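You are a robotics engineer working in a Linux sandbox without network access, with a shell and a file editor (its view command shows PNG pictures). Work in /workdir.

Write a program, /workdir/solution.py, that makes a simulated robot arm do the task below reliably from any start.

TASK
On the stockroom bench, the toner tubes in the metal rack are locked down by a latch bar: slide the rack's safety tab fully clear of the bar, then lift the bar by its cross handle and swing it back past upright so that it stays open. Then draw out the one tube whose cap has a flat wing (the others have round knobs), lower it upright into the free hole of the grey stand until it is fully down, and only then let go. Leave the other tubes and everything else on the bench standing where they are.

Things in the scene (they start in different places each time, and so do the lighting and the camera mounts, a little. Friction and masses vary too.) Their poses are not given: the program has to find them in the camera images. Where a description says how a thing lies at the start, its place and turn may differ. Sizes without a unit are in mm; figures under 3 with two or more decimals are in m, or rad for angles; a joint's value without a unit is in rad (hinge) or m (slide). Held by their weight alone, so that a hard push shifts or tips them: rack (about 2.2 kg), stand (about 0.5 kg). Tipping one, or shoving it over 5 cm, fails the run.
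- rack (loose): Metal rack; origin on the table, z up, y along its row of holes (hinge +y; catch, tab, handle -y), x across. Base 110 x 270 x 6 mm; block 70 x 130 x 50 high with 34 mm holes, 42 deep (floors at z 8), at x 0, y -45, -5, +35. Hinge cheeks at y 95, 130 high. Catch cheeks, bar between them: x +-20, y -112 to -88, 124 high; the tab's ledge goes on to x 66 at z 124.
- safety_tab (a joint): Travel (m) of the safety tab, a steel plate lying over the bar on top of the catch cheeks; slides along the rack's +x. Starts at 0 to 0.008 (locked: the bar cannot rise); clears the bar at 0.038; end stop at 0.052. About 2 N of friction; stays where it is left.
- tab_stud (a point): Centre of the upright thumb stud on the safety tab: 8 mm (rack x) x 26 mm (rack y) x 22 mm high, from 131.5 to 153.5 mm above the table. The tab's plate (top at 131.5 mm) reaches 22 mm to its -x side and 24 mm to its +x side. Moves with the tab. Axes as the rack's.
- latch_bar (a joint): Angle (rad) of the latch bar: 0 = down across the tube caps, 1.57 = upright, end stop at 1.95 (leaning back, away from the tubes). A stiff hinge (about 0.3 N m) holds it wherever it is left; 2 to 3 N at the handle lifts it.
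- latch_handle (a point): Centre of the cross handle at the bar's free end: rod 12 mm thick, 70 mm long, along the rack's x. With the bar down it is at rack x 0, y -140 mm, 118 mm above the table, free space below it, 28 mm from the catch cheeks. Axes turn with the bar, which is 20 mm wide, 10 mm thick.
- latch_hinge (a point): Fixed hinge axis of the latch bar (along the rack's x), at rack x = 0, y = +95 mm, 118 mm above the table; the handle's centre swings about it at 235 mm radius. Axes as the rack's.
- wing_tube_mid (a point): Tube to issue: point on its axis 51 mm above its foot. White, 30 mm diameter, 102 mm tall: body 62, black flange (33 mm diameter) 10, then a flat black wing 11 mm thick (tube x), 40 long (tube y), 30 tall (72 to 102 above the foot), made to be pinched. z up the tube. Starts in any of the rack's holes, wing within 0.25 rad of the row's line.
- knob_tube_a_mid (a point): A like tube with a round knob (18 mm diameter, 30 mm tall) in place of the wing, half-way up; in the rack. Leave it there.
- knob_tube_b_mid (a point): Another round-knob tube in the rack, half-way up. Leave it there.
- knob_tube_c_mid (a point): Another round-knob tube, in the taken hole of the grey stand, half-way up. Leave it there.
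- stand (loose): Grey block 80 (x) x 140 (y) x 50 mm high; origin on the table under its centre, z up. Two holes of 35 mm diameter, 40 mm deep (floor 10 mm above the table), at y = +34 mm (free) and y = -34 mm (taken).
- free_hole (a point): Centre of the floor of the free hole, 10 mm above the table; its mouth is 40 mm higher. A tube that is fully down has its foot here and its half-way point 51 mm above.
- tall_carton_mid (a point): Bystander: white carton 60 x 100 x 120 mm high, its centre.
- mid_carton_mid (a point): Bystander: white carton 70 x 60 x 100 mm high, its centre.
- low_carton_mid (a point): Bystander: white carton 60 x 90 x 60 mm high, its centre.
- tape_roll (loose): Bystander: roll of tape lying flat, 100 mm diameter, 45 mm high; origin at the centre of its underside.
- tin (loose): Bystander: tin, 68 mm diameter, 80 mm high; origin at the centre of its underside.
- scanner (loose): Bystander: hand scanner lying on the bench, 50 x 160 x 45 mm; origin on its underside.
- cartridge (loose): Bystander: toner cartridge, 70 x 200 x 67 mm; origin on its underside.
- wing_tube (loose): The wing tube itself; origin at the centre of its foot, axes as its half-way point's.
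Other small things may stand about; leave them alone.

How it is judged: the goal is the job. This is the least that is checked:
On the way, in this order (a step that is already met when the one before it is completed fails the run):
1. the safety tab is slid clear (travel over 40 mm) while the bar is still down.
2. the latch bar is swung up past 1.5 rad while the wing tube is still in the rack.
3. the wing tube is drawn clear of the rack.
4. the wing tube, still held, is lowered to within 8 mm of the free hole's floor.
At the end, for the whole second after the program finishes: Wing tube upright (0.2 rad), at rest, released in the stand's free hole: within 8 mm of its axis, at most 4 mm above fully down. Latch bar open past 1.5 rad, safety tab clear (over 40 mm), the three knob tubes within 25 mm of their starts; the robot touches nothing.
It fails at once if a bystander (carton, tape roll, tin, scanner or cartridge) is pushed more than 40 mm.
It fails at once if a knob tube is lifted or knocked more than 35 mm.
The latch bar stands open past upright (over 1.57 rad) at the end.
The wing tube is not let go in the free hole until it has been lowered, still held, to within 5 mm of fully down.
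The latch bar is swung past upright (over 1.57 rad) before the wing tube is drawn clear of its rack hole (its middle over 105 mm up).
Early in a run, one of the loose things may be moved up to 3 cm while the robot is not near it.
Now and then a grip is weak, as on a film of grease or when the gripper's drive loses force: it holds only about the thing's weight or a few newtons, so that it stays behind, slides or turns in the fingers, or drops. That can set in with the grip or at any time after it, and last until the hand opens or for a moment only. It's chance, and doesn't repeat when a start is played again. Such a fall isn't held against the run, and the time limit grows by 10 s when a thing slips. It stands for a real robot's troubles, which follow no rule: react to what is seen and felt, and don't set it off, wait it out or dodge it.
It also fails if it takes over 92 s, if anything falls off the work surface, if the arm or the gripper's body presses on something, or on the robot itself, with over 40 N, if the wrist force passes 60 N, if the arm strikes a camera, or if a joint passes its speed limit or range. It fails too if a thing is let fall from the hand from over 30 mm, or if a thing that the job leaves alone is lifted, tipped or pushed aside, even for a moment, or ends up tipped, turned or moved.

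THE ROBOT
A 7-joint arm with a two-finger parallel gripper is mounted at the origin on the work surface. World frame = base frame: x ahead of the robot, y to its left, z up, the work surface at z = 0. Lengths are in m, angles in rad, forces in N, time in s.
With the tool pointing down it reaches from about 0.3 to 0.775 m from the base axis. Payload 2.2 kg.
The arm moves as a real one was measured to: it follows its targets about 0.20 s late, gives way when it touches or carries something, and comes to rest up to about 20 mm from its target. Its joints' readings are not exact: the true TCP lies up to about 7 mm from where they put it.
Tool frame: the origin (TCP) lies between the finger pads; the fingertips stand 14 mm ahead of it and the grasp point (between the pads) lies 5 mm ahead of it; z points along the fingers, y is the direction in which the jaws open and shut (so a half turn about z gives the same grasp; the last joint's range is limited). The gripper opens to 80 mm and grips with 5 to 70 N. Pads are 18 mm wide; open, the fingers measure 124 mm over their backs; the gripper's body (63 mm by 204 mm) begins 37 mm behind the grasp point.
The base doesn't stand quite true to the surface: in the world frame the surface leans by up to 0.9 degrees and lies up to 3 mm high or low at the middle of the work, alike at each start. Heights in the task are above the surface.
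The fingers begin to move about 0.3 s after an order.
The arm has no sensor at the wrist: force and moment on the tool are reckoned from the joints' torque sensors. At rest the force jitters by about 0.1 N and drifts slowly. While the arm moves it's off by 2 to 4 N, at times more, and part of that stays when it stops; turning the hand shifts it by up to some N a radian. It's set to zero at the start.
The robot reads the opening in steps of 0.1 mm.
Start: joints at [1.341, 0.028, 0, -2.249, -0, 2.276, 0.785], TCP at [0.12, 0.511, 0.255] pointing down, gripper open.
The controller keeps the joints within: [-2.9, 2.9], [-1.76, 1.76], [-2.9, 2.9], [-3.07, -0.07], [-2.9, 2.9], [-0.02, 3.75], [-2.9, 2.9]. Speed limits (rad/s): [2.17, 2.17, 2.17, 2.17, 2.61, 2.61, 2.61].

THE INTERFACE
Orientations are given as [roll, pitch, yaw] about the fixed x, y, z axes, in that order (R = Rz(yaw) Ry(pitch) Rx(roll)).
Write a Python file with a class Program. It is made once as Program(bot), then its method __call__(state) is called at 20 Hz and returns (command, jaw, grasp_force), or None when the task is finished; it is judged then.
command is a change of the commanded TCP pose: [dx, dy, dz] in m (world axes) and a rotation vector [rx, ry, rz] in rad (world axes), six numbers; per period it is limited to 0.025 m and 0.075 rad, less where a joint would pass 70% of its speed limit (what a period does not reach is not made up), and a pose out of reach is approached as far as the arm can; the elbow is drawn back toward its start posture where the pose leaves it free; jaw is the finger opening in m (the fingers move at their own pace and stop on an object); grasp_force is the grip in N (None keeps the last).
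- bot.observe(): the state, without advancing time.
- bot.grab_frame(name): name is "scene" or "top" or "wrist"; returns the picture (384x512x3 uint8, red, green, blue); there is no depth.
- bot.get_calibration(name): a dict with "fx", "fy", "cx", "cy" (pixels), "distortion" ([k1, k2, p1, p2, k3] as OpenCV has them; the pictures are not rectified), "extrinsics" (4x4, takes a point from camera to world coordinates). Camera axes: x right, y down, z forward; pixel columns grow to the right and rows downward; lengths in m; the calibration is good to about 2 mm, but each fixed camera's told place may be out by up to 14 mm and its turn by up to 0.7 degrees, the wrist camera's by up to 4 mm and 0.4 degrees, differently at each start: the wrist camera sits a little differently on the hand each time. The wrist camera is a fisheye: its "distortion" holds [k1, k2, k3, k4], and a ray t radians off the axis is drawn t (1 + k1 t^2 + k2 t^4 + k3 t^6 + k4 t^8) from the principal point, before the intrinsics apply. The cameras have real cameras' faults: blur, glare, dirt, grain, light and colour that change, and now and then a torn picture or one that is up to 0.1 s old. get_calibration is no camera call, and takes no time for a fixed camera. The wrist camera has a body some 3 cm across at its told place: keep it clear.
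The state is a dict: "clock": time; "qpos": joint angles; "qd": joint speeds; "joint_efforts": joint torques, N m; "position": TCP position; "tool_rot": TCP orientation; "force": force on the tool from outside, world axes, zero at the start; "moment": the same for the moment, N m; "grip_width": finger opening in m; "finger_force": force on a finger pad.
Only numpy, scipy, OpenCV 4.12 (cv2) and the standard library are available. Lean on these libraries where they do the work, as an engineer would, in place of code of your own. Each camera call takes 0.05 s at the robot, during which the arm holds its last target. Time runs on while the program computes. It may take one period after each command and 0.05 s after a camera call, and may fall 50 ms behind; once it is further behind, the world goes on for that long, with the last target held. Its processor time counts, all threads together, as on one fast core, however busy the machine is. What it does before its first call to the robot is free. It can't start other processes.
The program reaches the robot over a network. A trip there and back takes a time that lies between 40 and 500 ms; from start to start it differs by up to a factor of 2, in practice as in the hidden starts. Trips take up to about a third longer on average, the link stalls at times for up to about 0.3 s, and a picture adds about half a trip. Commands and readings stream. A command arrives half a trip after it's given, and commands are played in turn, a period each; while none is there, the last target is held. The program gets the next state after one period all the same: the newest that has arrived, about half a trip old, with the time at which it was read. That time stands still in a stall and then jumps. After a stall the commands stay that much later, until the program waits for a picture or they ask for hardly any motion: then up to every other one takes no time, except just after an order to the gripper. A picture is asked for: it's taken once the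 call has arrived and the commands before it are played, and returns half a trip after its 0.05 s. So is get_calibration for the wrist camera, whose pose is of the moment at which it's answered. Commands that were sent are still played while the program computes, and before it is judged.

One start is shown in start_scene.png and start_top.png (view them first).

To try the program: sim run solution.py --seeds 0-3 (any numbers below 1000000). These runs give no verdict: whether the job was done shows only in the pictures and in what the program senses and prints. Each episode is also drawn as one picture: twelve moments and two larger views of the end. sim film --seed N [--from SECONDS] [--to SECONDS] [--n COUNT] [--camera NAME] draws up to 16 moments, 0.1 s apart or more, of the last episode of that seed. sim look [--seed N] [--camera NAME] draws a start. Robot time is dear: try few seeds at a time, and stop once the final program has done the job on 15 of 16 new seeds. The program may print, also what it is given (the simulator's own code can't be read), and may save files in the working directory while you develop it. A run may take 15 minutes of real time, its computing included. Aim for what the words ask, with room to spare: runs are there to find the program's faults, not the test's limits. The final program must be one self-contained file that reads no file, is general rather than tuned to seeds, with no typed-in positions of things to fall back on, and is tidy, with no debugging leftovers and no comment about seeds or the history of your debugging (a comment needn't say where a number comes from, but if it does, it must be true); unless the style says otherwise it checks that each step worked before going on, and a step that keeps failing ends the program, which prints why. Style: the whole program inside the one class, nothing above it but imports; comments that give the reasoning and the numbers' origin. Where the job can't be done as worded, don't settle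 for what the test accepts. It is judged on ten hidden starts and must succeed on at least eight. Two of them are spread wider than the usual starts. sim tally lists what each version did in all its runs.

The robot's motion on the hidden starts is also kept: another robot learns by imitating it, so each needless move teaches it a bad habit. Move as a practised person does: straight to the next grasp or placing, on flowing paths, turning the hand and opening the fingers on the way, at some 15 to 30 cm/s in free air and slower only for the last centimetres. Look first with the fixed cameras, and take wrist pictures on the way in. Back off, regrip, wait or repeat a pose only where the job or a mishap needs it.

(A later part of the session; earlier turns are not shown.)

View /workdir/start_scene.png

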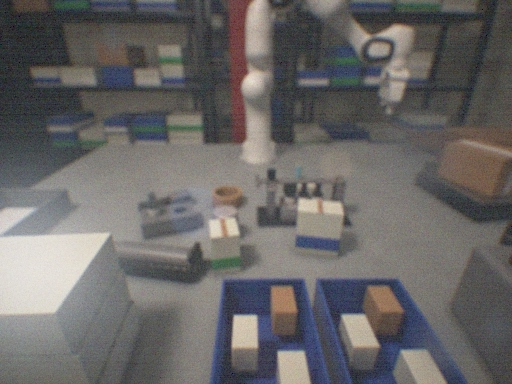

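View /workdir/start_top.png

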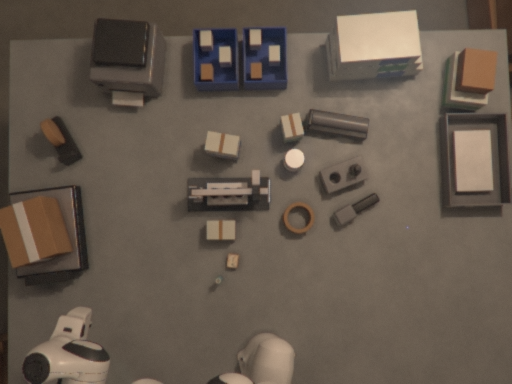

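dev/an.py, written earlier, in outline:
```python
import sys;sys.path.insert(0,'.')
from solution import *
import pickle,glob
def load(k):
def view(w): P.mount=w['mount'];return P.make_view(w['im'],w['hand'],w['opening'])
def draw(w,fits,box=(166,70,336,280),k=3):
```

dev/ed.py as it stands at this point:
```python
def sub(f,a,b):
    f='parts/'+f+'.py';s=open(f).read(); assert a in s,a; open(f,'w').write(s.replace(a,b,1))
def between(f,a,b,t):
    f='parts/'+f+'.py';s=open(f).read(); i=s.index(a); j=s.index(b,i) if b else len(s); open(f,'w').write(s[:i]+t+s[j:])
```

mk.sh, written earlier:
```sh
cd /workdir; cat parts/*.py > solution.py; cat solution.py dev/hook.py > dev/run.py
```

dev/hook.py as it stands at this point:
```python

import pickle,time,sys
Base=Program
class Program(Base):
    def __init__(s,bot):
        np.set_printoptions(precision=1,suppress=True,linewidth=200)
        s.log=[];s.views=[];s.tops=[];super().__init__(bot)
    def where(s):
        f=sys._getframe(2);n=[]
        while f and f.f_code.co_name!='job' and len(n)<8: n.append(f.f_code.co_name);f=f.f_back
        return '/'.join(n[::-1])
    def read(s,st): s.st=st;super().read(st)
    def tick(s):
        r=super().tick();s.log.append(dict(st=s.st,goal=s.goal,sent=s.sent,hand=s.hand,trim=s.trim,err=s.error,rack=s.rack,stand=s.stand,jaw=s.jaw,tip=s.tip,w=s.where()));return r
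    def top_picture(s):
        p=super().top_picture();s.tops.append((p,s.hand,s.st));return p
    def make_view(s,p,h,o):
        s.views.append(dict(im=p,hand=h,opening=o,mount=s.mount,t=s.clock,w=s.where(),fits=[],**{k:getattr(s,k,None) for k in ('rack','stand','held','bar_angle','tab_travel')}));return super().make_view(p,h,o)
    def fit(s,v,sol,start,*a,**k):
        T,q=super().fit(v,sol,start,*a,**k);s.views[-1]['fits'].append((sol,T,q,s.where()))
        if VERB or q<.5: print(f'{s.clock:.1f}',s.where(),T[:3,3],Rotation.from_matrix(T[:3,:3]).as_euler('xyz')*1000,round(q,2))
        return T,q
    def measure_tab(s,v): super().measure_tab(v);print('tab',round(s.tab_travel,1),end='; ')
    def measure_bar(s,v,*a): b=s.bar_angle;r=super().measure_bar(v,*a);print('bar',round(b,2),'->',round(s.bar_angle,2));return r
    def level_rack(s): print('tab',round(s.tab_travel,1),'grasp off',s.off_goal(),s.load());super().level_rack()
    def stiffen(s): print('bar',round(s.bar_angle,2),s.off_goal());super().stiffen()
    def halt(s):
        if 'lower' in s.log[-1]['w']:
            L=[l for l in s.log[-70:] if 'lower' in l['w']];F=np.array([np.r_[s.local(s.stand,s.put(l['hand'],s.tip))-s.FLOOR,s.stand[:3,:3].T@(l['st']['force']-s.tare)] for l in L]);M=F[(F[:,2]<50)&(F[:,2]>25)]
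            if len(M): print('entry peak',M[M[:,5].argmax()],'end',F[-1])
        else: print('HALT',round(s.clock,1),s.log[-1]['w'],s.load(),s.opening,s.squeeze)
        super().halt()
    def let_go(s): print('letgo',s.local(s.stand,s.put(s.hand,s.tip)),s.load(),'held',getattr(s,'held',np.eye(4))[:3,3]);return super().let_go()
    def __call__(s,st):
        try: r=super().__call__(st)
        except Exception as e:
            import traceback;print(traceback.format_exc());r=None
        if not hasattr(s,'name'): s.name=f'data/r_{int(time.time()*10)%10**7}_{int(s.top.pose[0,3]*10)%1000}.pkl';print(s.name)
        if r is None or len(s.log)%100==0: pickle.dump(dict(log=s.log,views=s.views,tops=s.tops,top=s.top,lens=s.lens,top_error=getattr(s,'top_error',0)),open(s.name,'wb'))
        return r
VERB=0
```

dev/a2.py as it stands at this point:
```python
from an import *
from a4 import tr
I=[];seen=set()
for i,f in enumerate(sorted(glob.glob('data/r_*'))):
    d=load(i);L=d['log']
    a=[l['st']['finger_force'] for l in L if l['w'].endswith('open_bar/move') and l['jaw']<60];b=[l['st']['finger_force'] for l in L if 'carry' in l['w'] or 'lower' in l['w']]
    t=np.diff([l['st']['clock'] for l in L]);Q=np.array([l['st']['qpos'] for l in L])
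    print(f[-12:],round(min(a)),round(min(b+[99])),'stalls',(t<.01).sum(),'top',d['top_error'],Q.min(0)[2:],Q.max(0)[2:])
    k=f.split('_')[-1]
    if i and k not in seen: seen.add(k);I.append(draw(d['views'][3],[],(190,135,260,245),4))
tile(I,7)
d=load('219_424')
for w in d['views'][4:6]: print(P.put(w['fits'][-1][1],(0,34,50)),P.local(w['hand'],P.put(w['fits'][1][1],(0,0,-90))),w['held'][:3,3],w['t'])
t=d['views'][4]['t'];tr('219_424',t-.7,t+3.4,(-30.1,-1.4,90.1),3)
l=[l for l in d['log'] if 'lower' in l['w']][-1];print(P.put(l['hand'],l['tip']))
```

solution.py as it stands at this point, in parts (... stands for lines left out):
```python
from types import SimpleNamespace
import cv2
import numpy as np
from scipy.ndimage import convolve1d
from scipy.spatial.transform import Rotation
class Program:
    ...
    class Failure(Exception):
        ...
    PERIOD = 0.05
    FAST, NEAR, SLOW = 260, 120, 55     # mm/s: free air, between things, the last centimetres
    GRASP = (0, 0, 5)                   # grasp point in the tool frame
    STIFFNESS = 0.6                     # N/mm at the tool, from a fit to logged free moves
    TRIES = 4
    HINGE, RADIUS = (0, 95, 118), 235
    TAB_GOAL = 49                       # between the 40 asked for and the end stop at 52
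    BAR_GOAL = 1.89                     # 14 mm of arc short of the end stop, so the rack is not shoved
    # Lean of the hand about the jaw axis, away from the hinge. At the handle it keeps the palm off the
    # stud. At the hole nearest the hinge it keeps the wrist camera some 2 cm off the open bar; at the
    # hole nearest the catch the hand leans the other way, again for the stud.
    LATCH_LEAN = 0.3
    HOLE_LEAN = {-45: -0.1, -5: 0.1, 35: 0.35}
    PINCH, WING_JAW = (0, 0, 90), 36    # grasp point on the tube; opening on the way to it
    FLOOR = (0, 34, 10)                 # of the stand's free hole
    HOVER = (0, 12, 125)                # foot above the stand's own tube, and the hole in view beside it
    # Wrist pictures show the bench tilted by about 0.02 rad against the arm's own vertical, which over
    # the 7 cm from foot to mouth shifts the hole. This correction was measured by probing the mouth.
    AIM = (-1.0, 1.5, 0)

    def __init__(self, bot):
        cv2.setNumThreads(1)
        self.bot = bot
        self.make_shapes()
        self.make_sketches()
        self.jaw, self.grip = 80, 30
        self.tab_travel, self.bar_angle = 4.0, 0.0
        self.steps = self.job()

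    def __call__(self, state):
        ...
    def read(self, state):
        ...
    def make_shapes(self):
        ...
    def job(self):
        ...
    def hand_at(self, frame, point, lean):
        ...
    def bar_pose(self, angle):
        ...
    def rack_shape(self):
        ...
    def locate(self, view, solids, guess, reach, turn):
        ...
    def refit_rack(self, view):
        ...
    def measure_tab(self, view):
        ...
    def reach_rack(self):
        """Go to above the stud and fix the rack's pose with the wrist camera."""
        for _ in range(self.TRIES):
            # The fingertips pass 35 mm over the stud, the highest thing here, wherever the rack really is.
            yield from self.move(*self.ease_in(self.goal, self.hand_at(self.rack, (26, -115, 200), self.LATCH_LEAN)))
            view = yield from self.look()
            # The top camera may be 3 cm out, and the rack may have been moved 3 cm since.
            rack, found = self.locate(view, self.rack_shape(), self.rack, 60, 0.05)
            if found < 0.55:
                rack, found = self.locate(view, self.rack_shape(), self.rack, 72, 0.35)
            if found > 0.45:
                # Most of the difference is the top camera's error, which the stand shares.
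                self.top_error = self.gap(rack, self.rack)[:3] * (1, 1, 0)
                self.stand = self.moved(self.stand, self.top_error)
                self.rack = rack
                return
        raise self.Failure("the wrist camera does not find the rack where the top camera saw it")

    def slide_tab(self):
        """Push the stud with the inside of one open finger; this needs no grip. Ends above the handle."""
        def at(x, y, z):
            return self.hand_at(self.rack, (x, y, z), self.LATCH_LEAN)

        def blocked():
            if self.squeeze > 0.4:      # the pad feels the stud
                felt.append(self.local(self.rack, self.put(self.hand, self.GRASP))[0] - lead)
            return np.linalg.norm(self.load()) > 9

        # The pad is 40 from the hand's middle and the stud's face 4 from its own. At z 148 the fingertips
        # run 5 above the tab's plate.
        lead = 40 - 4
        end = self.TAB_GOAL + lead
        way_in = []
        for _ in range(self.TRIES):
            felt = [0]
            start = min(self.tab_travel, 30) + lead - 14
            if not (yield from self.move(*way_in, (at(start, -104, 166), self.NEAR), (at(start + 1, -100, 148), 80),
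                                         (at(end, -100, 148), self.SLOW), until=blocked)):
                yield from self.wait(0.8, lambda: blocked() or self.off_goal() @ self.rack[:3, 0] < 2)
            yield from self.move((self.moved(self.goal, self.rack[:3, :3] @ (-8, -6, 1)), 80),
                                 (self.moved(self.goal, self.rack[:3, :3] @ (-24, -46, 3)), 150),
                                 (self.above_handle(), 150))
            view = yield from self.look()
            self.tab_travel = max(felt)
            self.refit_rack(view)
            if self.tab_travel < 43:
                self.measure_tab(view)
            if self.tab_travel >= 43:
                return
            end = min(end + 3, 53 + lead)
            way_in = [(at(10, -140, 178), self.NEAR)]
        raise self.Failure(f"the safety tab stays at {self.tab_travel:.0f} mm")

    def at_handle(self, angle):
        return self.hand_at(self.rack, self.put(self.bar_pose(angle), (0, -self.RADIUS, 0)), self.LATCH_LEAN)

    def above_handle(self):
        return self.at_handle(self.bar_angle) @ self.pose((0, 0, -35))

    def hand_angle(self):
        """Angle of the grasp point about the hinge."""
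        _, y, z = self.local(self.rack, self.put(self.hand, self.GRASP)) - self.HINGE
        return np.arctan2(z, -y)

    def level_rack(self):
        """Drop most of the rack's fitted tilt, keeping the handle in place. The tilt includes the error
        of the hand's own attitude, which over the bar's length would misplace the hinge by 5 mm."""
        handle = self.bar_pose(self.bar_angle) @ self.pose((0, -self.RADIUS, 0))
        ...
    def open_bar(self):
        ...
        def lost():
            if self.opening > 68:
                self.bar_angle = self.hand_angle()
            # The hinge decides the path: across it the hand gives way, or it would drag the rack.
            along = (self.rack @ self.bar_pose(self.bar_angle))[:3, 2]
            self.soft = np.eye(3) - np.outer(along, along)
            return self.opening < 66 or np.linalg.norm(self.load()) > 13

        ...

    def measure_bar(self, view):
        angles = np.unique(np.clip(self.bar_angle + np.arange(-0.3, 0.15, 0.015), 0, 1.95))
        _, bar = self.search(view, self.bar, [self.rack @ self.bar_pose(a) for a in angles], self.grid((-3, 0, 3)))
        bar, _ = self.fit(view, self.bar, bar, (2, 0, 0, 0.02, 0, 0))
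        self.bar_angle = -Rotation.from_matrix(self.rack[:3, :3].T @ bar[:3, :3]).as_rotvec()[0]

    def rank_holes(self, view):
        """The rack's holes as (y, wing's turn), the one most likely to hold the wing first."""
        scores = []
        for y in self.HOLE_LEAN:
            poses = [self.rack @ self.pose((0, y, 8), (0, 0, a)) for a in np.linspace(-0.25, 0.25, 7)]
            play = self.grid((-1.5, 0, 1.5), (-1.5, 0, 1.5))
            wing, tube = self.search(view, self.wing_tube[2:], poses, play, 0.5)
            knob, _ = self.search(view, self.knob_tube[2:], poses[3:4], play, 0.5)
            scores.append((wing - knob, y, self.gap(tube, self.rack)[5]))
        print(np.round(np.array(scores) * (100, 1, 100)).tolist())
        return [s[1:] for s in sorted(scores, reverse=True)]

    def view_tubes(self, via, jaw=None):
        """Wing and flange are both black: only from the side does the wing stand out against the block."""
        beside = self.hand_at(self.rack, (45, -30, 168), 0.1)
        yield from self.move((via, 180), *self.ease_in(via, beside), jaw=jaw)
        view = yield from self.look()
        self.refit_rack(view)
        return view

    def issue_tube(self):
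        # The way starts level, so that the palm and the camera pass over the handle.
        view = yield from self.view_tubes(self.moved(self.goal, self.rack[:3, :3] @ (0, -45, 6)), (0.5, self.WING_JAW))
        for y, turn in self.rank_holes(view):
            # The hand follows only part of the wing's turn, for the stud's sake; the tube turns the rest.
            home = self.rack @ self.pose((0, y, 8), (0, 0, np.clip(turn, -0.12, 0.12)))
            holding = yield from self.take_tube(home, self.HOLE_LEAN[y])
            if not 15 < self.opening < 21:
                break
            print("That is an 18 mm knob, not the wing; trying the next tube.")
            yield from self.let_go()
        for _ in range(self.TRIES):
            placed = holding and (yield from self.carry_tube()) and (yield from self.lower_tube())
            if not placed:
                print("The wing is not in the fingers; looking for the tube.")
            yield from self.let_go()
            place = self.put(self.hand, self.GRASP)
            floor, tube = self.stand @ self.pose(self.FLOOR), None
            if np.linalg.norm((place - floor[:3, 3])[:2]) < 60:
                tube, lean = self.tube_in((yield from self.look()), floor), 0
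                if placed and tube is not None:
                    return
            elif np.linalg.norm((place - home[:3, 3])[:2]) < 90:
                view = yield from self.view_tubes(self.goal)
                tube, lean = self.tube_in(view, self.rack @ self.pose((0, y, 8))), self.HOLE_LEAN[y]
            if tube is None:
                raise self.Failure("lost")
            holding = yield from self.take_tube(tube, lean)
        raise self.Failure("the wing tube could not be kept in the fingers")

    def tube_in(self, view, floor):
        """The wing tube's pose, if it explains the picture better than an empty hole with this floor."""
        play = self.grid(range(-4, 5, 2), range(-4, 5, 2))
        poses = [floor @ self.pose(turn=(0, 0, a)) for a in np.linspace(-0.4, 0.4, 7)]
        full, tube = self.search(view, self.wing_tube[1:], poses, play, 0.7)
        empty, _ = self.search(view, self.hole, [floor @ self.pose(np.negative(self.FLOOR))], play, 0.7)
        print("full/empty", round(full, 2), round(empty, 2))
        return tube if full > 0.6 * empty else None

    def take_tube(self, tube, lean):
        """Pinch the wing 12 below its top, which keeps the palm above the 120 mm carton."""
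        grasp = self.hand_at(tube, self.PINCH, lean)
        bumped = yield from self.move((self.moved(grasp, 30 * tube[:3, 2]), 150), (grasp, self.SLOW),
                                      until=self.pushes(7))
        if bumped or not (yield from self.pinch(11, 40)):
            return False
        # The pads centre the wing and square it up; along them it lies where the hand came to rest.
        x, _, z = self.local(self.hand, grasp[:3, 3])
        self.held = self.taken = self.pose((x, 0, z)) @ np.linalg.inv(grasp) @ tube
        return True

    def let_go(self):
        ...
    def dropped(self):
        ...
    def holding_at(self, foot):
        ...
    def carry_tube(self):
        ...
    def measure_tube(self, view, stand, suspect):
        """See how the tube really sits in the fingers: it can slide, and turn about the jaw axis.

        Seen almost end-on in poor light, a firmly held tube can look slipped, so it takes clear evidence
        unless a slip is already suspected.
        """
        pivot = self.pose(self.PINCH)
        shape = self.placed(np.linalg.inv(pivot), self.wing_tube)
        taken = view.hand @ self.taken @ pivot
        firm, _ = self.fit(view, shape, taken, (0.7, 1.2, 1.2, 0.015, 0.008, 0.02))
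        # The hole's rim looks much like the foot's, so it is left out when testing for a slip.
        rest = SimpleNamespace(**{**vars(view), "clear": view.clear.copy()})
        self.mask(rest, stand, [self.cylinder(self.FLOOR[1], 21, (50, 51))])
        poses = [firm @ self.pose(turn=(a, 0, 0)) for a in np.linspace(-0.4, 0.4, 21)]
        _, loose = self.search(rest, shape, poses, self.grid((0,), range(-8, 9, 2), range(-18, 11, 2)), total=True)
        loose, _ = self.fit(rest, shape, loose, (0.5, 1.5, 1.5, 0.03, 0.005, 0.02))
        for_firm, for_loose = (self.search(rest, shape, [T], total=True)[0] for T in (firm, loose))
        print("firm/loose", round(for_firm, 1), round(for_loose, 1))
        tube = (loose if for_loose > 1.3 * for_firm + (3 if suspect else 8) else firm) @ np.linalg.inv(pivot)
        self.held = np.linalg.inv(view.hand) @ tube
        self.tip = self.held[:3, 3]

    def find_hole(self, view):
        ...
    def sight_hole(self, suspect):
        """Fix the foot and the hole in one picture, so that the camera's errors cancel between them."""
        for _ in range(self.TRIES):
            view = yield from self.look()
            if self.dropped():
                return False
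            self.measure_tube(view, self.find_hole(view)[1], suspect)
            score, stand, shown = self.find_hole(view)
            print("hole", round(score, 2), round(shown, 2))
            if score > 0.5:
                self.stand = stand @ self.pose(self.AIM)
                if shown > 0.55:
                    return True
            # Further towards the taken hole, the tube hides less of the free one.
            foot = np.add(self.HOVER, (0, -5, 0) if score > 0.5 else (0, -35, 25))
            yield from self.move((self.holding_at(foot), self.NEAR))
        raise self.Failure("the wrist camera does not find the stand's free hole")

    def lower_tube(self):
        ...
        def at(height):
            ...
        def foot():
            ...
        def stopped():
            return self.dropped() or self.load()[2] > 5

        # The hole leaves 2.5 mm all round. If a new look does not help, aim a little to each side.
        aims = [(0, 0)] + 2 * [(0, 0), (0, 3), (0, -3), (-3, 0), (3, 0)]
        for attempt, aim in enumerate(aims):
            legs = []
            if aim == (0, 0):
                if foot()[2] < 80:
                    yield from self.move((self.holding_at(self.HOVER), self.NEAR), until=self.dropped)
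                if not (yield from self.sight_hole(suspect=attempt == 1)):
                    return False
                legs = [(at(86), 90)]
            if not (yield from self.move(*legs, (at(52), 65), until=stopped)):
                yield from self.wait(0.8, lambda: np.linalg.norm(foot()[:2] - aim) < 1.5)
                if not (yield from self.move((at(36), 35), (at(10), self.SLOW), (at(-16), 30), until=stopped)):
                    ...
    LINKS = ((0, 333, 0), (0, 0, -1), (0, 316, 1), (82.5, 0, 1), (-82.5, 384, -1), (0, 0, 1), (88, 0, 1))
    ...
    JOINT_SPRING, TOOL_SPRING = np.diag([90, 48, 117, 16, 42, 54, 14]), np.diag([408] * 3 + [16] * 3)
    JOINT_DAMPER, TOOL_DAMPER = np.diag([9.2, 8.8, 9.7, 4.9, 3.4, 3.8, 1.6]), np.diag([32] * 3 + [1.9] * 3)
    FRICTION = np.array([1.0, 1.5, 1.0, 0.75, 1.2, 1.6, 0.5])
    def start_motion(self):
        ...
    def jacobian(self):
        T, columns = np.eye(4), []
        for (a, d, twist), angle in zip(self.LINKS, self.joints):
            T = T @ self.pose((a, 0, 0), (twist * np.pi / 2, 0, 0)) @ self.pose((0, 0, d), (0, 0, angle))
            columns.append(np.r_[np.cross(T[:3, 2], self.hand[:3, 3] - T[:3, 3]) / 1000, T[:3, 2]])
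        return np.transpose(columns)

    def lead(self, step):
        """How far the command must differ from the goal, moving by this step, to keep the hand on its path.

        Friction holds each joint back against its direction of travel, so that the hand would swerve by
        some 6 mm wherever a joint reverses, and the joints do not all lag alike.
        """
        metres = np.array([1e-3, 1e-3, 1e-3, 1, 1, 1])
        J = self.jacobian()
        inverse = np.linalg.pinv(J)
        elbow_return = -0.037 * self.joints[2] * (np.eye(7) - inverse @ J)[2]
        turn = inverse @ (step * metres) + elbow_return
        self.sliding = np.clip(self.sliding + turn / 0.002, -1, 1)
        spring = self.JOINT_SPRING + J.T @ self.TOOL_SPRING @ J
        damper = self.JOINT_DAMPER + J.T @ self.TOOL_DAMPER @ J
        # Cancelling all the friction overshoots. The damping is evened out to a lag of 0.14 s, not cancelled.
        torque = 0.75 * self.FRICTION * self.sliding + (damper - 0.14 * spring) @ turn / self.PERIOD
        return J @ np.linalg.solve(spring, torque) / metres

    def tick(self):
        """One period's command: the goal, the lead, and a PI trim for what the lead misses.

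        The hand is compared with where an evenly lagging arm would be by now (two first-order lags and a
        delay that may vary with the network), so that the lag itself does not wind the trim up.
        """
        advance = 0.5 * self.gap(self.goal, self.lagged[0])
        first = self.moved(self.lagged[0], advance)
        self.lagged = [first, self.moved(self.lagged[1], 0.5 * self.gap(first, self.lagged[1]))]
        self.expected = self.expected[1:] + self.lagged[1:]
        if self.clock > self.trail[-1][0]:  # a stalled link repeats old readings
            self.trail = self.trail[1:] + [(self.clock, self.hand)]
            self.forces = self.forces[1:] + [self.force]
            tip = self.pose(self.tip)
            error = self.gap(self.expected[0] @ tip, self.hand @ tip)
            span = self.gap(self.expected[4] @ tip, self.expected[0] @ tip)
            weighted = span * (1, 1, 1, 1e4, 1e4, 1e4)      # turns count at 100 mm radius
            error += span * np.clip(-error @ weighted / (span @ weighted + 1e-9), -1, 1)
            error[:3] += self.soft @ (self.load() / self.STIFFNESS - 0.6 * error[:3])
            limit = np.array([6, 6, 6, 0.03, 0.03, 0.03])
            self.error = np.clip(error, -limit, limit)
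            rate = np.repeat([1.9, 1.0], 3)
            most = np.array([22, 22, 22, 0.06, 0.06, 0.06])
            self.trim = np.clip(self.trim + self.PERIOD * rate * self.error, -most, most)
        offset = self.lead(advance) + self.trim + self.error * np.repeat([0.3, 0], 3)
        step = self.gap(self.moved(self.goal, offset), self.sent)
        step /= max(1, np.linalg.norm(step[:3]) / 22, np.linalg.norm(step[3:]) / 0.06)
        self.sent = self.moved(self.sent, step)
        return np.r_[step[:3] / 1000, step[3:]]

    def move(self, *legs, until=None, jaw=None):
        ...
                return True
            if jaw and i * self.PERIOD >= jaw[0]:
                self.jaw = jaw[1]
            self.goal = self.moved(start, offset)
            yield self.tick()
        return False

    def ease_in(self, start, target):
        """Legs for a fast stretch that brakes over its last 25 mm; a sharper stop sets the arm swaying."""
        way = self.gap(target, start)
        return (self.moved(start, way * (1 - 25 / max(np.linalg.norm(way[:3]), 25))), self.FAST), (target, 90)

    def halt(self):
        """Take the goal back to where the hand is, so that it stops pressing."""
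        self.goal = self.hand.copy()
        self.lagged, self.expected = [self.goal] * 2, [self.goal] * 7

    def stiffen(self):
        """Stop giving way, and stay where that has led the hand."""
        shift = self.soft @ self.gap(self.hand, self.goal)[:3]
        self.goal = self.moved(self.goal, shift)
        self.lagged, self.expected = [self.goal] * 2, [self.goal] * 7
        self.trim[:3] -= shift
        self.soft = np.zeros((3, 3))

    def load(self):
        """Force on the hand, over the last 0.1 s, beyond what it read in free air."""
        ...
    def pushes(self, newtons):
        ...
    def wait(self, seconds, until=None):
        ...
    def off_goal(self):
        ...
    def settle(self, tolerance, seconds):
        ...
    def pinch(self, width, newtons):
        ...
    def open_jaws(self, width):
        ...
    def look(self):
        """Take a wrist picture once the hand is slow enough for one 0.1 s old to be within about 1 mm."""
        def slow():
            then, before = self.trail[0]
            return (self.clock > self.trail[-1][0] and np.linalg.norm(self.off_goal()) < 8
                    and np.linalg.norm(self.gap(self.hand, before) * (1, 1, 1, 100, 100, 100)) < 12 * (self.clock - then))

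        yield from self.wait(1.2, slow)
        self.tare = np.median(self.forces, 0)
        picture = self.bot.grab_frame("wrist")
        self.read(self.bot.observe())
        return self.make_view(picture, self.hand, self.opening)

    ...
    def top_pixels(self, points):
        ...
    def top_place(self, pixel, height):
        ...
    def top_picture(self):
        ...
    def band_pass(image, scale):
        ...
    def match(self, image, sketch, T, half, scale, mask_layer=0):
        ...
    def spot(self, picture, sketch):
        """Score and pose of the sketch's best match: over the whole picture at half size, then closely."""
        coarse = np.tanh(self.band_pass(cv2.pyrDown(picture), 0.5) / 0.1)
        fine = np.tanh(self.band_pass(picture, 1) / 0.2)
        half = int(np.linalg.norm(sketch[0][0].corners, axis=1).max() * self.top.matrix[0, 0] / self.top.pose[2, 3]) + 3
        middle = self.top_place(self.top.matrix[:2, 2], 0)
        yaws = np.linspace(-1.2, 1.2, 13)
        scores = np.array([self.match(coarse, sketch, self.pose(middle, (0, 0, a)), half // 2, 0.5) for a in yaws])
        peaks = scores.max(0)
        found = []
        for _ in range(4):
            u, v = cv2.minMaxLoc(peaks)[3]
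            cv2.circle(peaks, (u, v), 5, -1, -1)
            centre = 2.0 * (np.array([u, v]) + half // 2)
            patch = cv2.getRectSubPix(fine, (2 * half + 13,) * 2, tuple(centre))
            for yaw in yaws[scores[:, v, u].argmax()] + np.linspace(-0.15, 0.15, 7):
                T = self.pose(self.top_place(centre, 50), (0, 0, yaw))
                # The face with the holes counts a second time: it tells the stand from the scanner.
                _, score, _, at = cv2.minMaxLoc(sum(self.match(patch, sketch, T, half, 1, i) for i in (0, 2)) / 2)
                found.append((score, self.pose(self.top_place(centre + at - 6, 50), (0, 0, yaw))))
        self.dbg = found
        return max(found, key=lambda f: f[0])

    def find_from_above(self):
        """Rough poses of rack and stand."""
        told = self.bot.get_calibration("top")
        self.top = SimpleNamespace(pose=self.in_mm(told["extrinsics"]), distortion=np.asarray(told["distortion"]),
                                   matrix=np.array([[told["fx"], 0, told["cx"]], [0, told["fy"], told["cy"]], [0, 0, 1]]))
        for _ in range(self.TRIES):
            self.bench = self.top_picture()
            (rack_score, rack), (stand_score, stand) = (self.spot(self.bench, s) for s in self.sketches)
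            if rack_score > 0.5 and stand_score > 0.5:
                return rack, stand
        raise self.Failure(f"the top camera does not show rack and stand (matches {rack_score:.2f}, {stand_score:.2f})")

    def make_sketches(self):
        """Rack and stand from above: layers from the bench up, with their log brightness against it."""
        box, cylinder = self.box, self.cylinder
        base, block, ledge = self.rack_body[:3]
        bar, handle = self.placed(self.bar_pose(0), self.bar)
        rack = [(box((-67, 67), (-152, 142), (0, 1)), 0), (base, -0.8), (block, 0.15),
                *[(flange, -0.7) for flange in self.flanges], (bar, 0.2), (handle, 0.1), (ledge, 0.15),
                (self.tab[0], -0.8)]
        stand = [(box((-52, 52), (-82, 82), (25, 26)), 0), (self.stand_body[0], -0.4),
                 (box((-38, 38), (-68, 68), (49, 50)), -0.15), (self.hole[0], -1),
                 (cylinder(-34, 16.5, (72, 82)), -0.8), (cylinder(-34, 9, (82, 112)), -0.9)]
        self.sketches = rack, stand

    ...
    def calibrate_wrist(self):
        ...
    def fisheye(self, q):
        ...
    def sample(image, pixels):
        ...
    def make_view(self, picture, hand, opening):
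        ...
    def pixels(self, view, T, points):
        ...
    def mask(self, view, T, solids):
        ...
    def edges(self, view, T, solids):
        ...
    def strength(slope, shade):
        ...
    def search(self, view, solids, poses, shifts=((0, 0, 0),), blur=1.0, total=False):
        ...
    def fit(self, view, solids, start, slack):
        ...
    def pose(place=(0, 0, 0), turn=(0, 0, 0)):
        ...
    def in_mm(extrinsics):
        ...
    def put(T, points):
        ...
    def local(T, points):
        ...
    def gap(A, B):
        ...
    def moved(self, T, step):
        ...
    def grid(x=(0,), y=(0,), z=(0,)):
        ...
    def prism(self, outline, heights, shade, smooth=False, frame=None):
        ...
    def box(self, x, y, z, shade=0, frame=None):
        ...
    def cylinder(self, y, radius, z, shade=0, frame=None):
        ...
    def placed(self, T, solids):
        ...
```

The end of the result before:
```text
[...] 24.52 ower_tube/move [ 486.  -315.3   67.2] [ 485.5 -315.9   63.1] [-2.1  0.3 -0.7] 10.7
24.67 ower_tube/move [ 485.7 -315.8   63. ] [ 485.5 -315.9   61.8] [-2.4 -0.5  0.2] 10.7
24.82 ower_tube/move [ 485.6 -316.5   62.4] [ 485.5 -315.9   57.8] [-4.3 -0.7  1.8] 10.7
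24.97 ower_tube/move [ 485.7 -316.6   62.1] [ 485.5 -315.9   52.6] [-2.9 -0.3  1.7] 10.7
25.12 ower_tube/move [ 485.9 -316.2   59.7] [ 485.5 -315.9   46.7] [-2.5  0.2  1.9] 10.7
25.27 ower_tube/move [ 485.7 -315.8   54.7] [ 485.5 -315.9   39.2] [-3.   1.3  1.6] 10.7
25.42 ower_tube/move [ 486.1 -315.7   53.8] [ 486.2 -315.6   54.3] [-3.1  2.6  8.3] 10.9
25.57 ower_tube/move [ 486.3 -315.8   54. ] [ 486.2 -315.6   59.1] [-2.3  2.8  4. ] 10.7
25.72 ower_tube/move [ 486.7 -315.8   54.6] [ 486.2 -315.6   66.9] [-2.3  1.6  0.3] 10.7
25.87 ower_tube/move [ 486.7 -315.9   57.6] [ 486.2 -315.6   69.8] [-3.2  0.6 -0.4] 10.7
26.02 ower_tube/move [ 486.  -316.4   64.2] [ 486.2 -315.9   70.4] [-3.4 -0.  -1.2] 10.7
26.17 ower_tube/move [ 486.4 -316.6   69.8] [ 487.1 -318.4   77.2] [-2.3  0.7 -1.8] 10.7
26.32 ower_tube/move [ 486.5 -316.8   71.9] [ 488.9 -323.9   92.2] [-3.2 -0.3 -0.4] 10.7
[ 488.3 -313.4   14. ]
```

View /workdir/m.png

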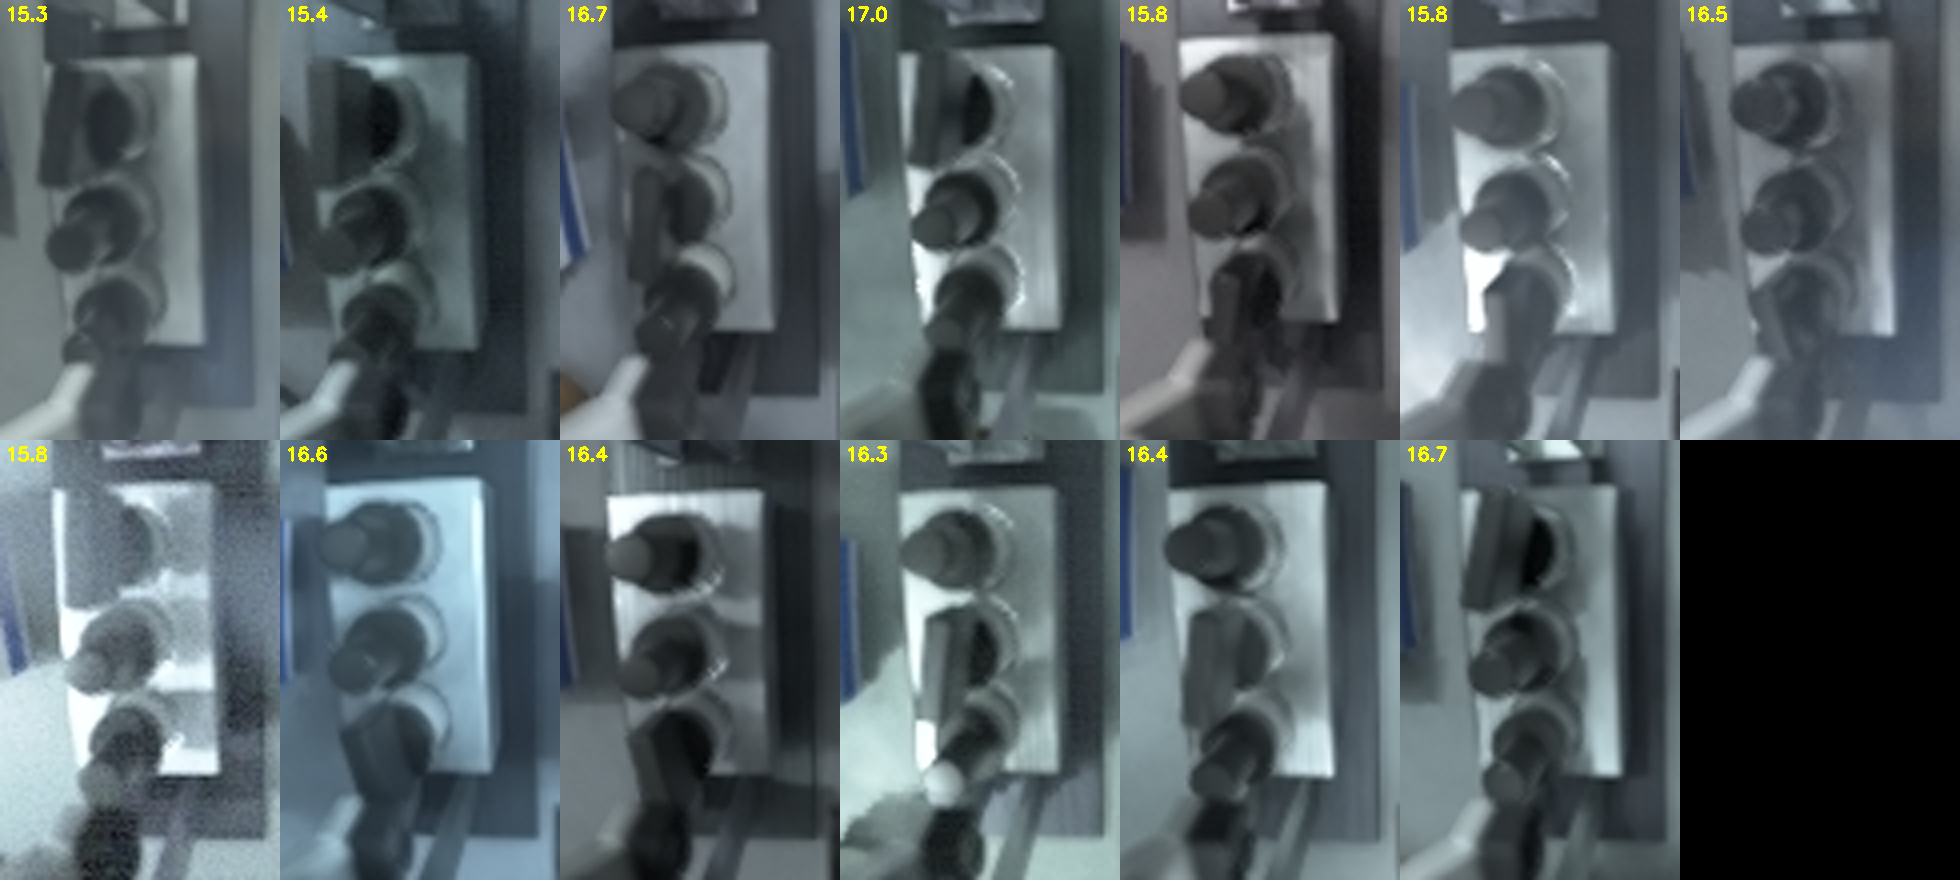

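```bash
cd /workdir; cat > dev/a6.py <<'E'
from an import *
import time
d=load('7887_233');print([(round(l['st']['clock'],1),round(l['st']['finger_force'])) for l in d['log'] if ('carry' in l['w'] or 'lower' in l['w']) and l['st']['finger_force']<35])
def region(v):
    self=P
    spots=P.grid(np.arange(-34,20,1.),np.arange(-69,59,1.),(50,));eye=P.local(P.rack,v.camera[:3,3])
    g=np.log(v.grey+10);uv=P.pixels(v,P.rack,spots)
    def cover(sol):
        im=np.zeros(g.shape,np.uint8)
        for s in sol: cv2.fillConvexPoly(im,cv2.convexHull(np.int32(P.pixels(v,P.rack,s.corners)*16)),1,cv2.LINE_8,4)
        return np.float32(im)
    hp=lambda im:P.sample(cv2.GaussianBlur(im,(0,0),.8)-cv2.blur(im,(19,19)),uv)
    G=hp(g);o=[]
    for y in P.HOLE_LEAN:
        rest=P.flanges+[s for k in P.HOLE_LEAN if k!=y for s in P.placed(P.pose((0,k,8)),P.knob_tube[2:])]
        o.append(max(-np.corrcoef(G,hp(cover(rest+P.placed(P.pose((0,y,8),(0,0,a)),P.wing_tube[2:]))))[0,1] for a in np.linspace(-.24,.24,5)))
    return o
def edge(v,bl,tot,sil):
    o=[];play=P.grid((-1,0,1),(-1,0,1))
    for y in P.HOLE_LEAN:
        rest=P.flanges+[s for k in P.HOLE_LEAN if k!=y for s in P.placed(P.pose((0,k,8)),P.knob_tube[2:])];b=[]
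        for a in np.linspace(-.24,.24,5):
            row=P.placed(np.eye(4),rest)+P.placed(P.pose((0,y,8),(0,0,a)),P.wing_tube[2:])
            if sil:
                for s in row:s.sharp=s.sharp&False
            b.append(P.search(v,row,[P.rack],play,bl,tot)[0])
        o.append(max(b))
    return o
for i in range(1,len(glob.glob('data/r_*'))):
    d=load(i);w=d['views'][3];v=view(w);P.rack=w['fits'][-1][1];h=d['views'][4]['held'][0,3];t=0 if h>0 else 1 if h>-20 else 2;r=[]
    for f in (region,lambda v:edge(v,.6,False,0),lambda v:edge(v,.6,False,1)):
        t0=time.process_time();o=np.array(f(v));r+=[100*(o[t]-np.delete(o,t).max())/o[t],1000*(time.process_time()-t0)]
    print(t,np.array(r))
E
OMP_NUM_THREADS=1 python3 dev/a6.py
```

```text
[(24.2, 30), (24.3, 8)]
2 [ 5.8 46.2 10.7 46.6  9.4 38.8]
2 [ 5.5 33.3 11.7 49.5 10.4 42.3]
2 [ 6.3 42.4  9.4 59.9  7.6 56.3]
2 [ 2.2 33.6 13.6 45.5 10.7 44.3]
1 [ 5.4 24.5  9.1 38.   6.  33.5]
2 [ 4.1 36.4  5.1 44.8  0.1 34.8]
2 [ 3.2 33.7  7.9 42.   2.1 46.3]
0 [26.5 32.   5.5 46.4  7.5 43.8]
0 [26.9 33.2  5.  48.   7.5 45.2]
0 [40.2 36.3  8.1 48.7 13.1 47.4]
2 [ 2.2 35.9 11.3 50.1  9.3 49.7]
0 [19.  33.3  6.4 42.8  8.6 44.2]
0 [19.1 33.8  5.2 44.5  6.5 42. ]
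1 [ 0.5 40.3  8.4 57.1  8.6 60.8]
1 [ 5.9 36.5  6.1 53.9  4.6 42.5]
2 [ 2.7 40.5 14.7 43.8 11.1 37.9]
```

```bash
cd /workdir; PYTHONPATH=dev python3 - <<'E'
from ed import *
j='1_job';m='2_motion';t='3_top';h='0_head'
between(j,"    def rank_holes","    def view_tubes",'''    def rank_holes(self, view):
        """The rack's holes as (y, wing's turn), ordered by how well a wing there explains the whole row."""
        play = self.grid((-1, 0, 1), (-1, 0, 1))
        scores = []
        for y in self.HOLE_LEAN:
            knobs = [self.cylinder(other, 9, (80, 110), -1) for other in self.HOLE_LEAN if other != y]
            rows = [(self.flanges + knobs + self.placed(self.pose((0, y, 8), (0, 0, turn)), self.wing_tube[2:]), turn)
                    for turn in np.linspace(-0.24, 0.24, 5)]
            scores.append(max((self.search(view, row, [self.rack], play, 0.6)[0], y, turn) for row, turn in rows))
        return [s[1:] for s in sorted(scores, reverse=True)]

''')
sub(j,"(45, -30, 168)","(45, -38, 170)")
between(j,"    def issue_tube","    def take_tube",'''    def issue_tube(self):
        """Take the wing tube to the stand. If it slips back into either hole, it is taken up again."""
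        # The way starts level, so that the palm and the camera pass over the handle.
        view = yield from self.view_tubes(self.moved(self.goal, self.rack[:3, :3] @ (0, -45, 6)))
        for y, turn in self.rank_holes(view):
            # The hand follows only part of the wing's turn, for the stud's sake; the tube turns the rest.
            home = self.rack @ self.pose((0, y, 8), (0, 0, np.clip(turn, -0.12, 0.12)))
            holding = yield from self.take_tube(home, self.HOLE_LEAN[y])
            if not 15 < self.opening < 21:
                break
            print("That is an 18 mm knob, not the wing; trying the next tube.")
            yield from self.let_go()
        else:
            raise self.Failure("none of the rack's tubes has a wing")
        for attempt in range(1, self.TRIES + 1):
            placed = holding and (yield from self.carry_tube()) and (yield from self.lower_tube())
            yield from self.let_go()
            floor, tube = self.stand @ self.pose(self.FLOOR), None
            if np.linalg.norm(self.gap(self.hand, floor)[:2]) < 60:
                tube, lean = self.tube_in((yield from self.look()), floor), 0.1
                if placed and tube is not None:
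                    return
            elif np.linalg.norm(self.gap(self.hand, home)[:2]) < 120:
                view = yield from self.view_tubes(self.goal)
                tube, lean = self.tube_in(view, self.rack @ self.pose((0, y, 8))), self.HOLE_LEAN[y]
            if tube is None:
                raise self.Failure("the wing tube has left the fingers and stands in neither hole")
            if attempt < self.TRIES:
                print("The wing was not held; taking the tube up again.")
                holding = yield from self.take_tube(tube, lean)
        raise self.Failure("the wing tube could not be kept in the fingers")

    def tube_in(self, view, floor):
        """The wing tube's place, if it explains the picture about as well as an empty hole would.

        The flange is itself a dark disc and so half passes for a hole, hence the allowance.
        """
        play = self.grid(range(-4, 5), range(-4, 5))
        poses = [floor @ self.pose(turn=(0, 0, a)) for a in np.linspace(-0.4, 0.4, 7)]
        full, tube = self.search(view, self.wing_tube[1:], poses, play, 0.7)
        empty, _ = self.search(view, self.hole, [floor @ self.pose(np.negative(self.FLOOR))], play, 0.7)
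        return self.moved(floor, self.gap(tube, floor)[:3]) if full > 0.65 * empty else None

''')
sub(j,"def view_tubes(self, via, jaw=None)","def view_tubes(self, via)");sub(j,"jaw=jaw)","jaw=(0.5, self.WING_JAW))")
sub(j,'''        print("firm/loose", round(for_firm, 1), round(for_loose, 1))\n''','');sub(j,'''            print("hole", round(score, 2), round(shown, 2))\n''','')
sub(j,"            if score > 0.5:\n","            if score > 0.55:\n");sub(j,"if score > 0.5 else","if score > 0.55 else")
sub(j,'''                self.top_error = self.gap(rack, self.rack)[:3] * (1, 1, 0)
                self.stand = self.moved(self.stand, self.top_error)''','''                self.stand = self.moved(self.stand, self.gap(rack, self.rack)[:3] * (1, 1, 0))''')
between(j,"    def at_handle","    def above_handle",'''    def at_handle(self, angle):
        lean = self.LATCH_LEAN + self.extra_lean * angle / self.BAR_GOAL
        return self.hand_at(self.rack, self.put(self.bar_pose(angle), (0, -self.RADIUS, 0)), lean)

    def plan_swing(self):
        """With a far rack the open handle is at the edge of reach; leaning more keeps the wrist nearer."""
        while self.stretch(self.at_handle(self.BAR_GOAL)) > 0.94 and self.extra_lean < 0.55:
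            self.extra_lean += 0.05

''')
sub(j,"        for _ in range(self.TRIES):\n            bumped = yield from self.move((self.at_handle","        self.plan_swing()\n        for _ in range(self.TRIES):\n            bumped = yield from self.move((self.at_handle")
sub(j,"if self.opening > 68:","if abs(self.opening - 70) < 2:")
sub(j,"(at(10), self.SLOW), (at(-16), 30)","(at(14), self.SLOW), (at(-16), 28)")
sub(h,"self.tab_travel, self.bar_angle = 4.0, 0.0","self.tab_travel, self.bar_angle = 4.0, 0.0      # as the task says they start\n        self.extra_lean = 0.0")
sub(h,"(0, 12, 125)","(0, 12, 128)")
between(h,"        barrel = ",None,'''        self.wing_tube = [cylinder(0, 15, (0, 62), 1), cylinder(0, 16.5, (62, 72), -1),
                          box((-5.5, 5.5), (-20, 20), (72, 102), -1)]
        self.hole = [cylinder(self.FLOOR[1], 17.5, (50, 50.01), -1)]

''')
sub(t,"(self.stand_body[0], -0.4)","(box((-40, 40), (-70, 70), (0, 50)), -0.4)");sub(t,"        self.dbg = found\n","");sub(t,"self.bench = self","picture = self");sub(t,"self.spot(self.bench","self.spot(picture")
between(m,"    def ease_in","    def halt",'''    def ease_in(self, start, target):
        """Legs for a fast stretch that brakes over its last 25 mm; a sharper stop sets the arm swaying.

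        The stretch bends round the base where a straight one would fold the elbow to its limit.
        """
        way = self.gap(target, start)
        nearest = min(420, np.hypot(*start[:2, 3]), np.hypot(*target[:2, 3]))
        legs = []
        for share in np.linspace(0, 1 - 25 / max(np.linalg.norm(way[:3]), 25), 9)[1:]:
            T = self.moved(start, way * share)
            T[:2, 3] *= max(1, nearest / np.hypot(*T[:2, 3]))
            legs.append((T, self.FAST))
        return *legs, (target, 90)

''')
sub(m,"    def lead(self",'''    def stretch(self, hand):
        """Roughly, the distance from shoulder to wrist for a hand pose, as a share of the 719 mm possible."""
        x, y, z = self.put(hand, (0, 0, -205))
        return np.hypot(np.hypot(x, y) - 88, z - 333) / 719

    def lead(self''')
sub(m,"[22, 22, 22, 0.06","[30, 30, 30, 0.06")
E
python3 - <<'E'
s=open('/workdir/dev/hook.py').read()
s=s.replace("    def __call__(s,st):","""    def find_hole(s,v):
        r=super().find_hole(v);print('hole',round(r[0],2),round(r[2],2),end=' ');return r
    def plan_swing(s): super().plan_swing();print('rack',s.rack[:2,3],'extra',round(s.extra_lean,2))
    def __call__(s,st):""")
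open('/workdir/dev/hook.py','w').write(s)
E
sh mk.sh; cat > dev/inj.py <<'E'
B2=Program
class Program(B2):
    # fault injection: misplace the stand, lose the handle, leave the tube in the rack, lose it inside the stand's hole
    done=None;n=0
    def find_from_above(s):
        r,t=super().find_from_above();k=1 if r[0,3]>600 else -1;s.k=k;return s.moved(r,(20,20*k,0)),s.moved(t,(20,50*k,0))
    def rank_holes(s,v):
        r=super().rank_holes(v);return [r[1],r[0],r[2]] if s.k>0 else r
    def __call__(s,st):
        r=super().__call__(st)
        if r is None: return r
        s.done=s.done or set();w=s.log[-1]['w']
        def fire(k,n,j):
            if k not in s.done: s.done.add(k);s.n=n;s.j=j;print('INJECT',k,round(s.clock,1))
        if w=='open_bar/move' and s.bar_angle>(.5 if s.k>0 else 1.1): fire('h',4,.073)
        if 'carry' in w: fire('t',16,.0135)
        if w.endswith('lower_tube/move') and s.put(s.hand,s.tip)[2]<62: fire('s',8,.0135)
        if s.n>0: s.n-=1;return r[0],s.j,r[2]
        return r
E
cat dev/run.py dev/inj.py > dev/exp.py; sim run dev/exp.py --seeds 14-15 | grep -v -e printed | sed 's/(forces smoothed.*limit)//'
```

```text
seed 14: ran (53.12 s, 0.7 s of it while the program computed)
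  peaks : {'wrist_N': 7.07, 'joint_speed': 0.42}
    data/r_2205484_388.pkl
    rack [651.6 105. ] extra 0.0
    tab 47.1 grasp off [-0.1  0.2  0.3] [-0.9 -0.2  0.5]
    INJECT h 11.7
    HALT 12.4 open_bar/move [ 0.9  1.5 -0.8] 61.336 0.0
    bar 1.02 [0.5 6.8 3.1]
    The handle is not in the fingers, at about 1.02 rad; gripping again.
    bar 1.02 -> 0.87
    bar 0.87 -> 0.78
    tab 47.1 grasp off [-0.7  0.4 -0.3] [ 1.  -1.   1.9]
    bar 1.86 [ 4.2  4.3 -1.8]
    That is an 18 mm knob, not the wing; trying the next tube.
    letgo [295.7 283.4 101.6] [ 0.  -1.1  1.7] held [0. 0. 0.]
    INJECT t 28.2
    HALT 29.5 issue_tube/carry_tube/move [-0.1 -0.4  0.3] 6.528 0.0
    letgo [296.2 325.9 229.1] [-0.1 -0.4  0.3] held [-8.9 -0.  92.7]
    The wing was not held; taking the tube up again.
    hole 0.88 0.69 hole 0.87 0.69 INJECT s 40.2
    entry peak [ 0.9 -1.6 26.8  2.4  0.6  9.6] end [ 0.9 -1.6 26.8  2.4  0.6  9.6]
    The tube stops 27 mm above the floor; lifting it to try again.
    entry peak [ 0.9 -1.6 26.8  2.4  0.6  9.6] end [ 3.2 -3.  27.   1.7  2.6  8.6]
    entry peak [ 0.9 -1.6 26.8  2.4  0.6  9.6] end [ 3.2 -3.  27.   1.7  2.6  8.6]
    letgo [ 3.8 30.  38. ] [0.4 1.2 5.8] held [-7.7 -0.2 95.3]
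    The wing was not held; taking the tube up again.
    hole 0.95 1.0 46.6 issue_tube/lower_tube/sight_hole/measure_tube [ 472.6 -315.1  219. ] [  1.9  -0.7 351.9] 0.48
    hole 0.95 1.0 entry peak [-0.7 -0.2 34.   0.6  0.9  2.2] end [ 0.8 -0.3 -0.6  0.5 -0.4  3. ]
    letgo [ 0.8 33.7  9.4] [0.4 0.5 5. ] held [-8.7 -0.8 93.3]
    Done: latch open, wing tube down in the stand.
seed 15: ran (49.43 s, 0.73 s of it while the program computed)
  peaks : {'wrist_N': 6.41, 'joint_speed': 0.32}
    data/r_2205483_207.pkl
    rack [549.3 306.2] extra 0.0
    tab 45.8 grasp off [ 0.1 -0.6 -0.4] [-3.4 -1.2  0.7]
    INJECT h 12.1
    HALT 12.8 open_bar/move [-0.1  0.1 -0.3] 61.336 0.0
    bar 1.58 [-8.1 -9.2  0.2]
    The handle is not in the fingers, at about 1.58 rad; gripping again.
    bar 1.58 -> 1.34
    bar 1.34 -> 1.37
    tab 45.8 grasp off [ 0.6 -1.8  0.8] [-1.8 -1.5  0. ]
    bar 1.88 [ 4.2 -0.5 -1.6]
    INJECT t 23.6
    HALT 24.9 issue_tube/carry_tube/move [ 0.2  0.5 -0. ] 6.528 0.0
    letgo [-21.4 585.3 226.9] [ 0.2  0.5 -0. ] held [-8.4  0.  94.6]
    The wing was not held; taking the tube up again.
    hole 0.67 1.0 hole 0.67 1.0 INJECT s 36.0
    entry peak [ 1.3  0.  48.2 -0.7  0.1  3.5] end [ 0.7 -0.  44.8 -1.5  0.9  2.9]
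    letgo [ 0.4 33.9 52.7] [-0.6  1.2  2.9] held [-7.5 -1.  94.3]
    The wing was not held; taking the tube up again.
    hole 0.88 1.0 hole 0.88 1.0 entry peak [ 0.3 -1.  49.   0.9  0.8  1.7] end [ 0.7  0.4 -0.7 -0.4  0.3  5.4]
    letgo [ 0.8 34.3  9.3] [-0.2  0.3  5.5] held [-7.4 -1.2 92.1]
    Done: latch open, wing tube down in the stand.
seed 14 drawn, picture: /workdir/pics/film_22_14.png
seed 15 drawn, picture: /workdir/pics/film_22_15.png
2 run
```

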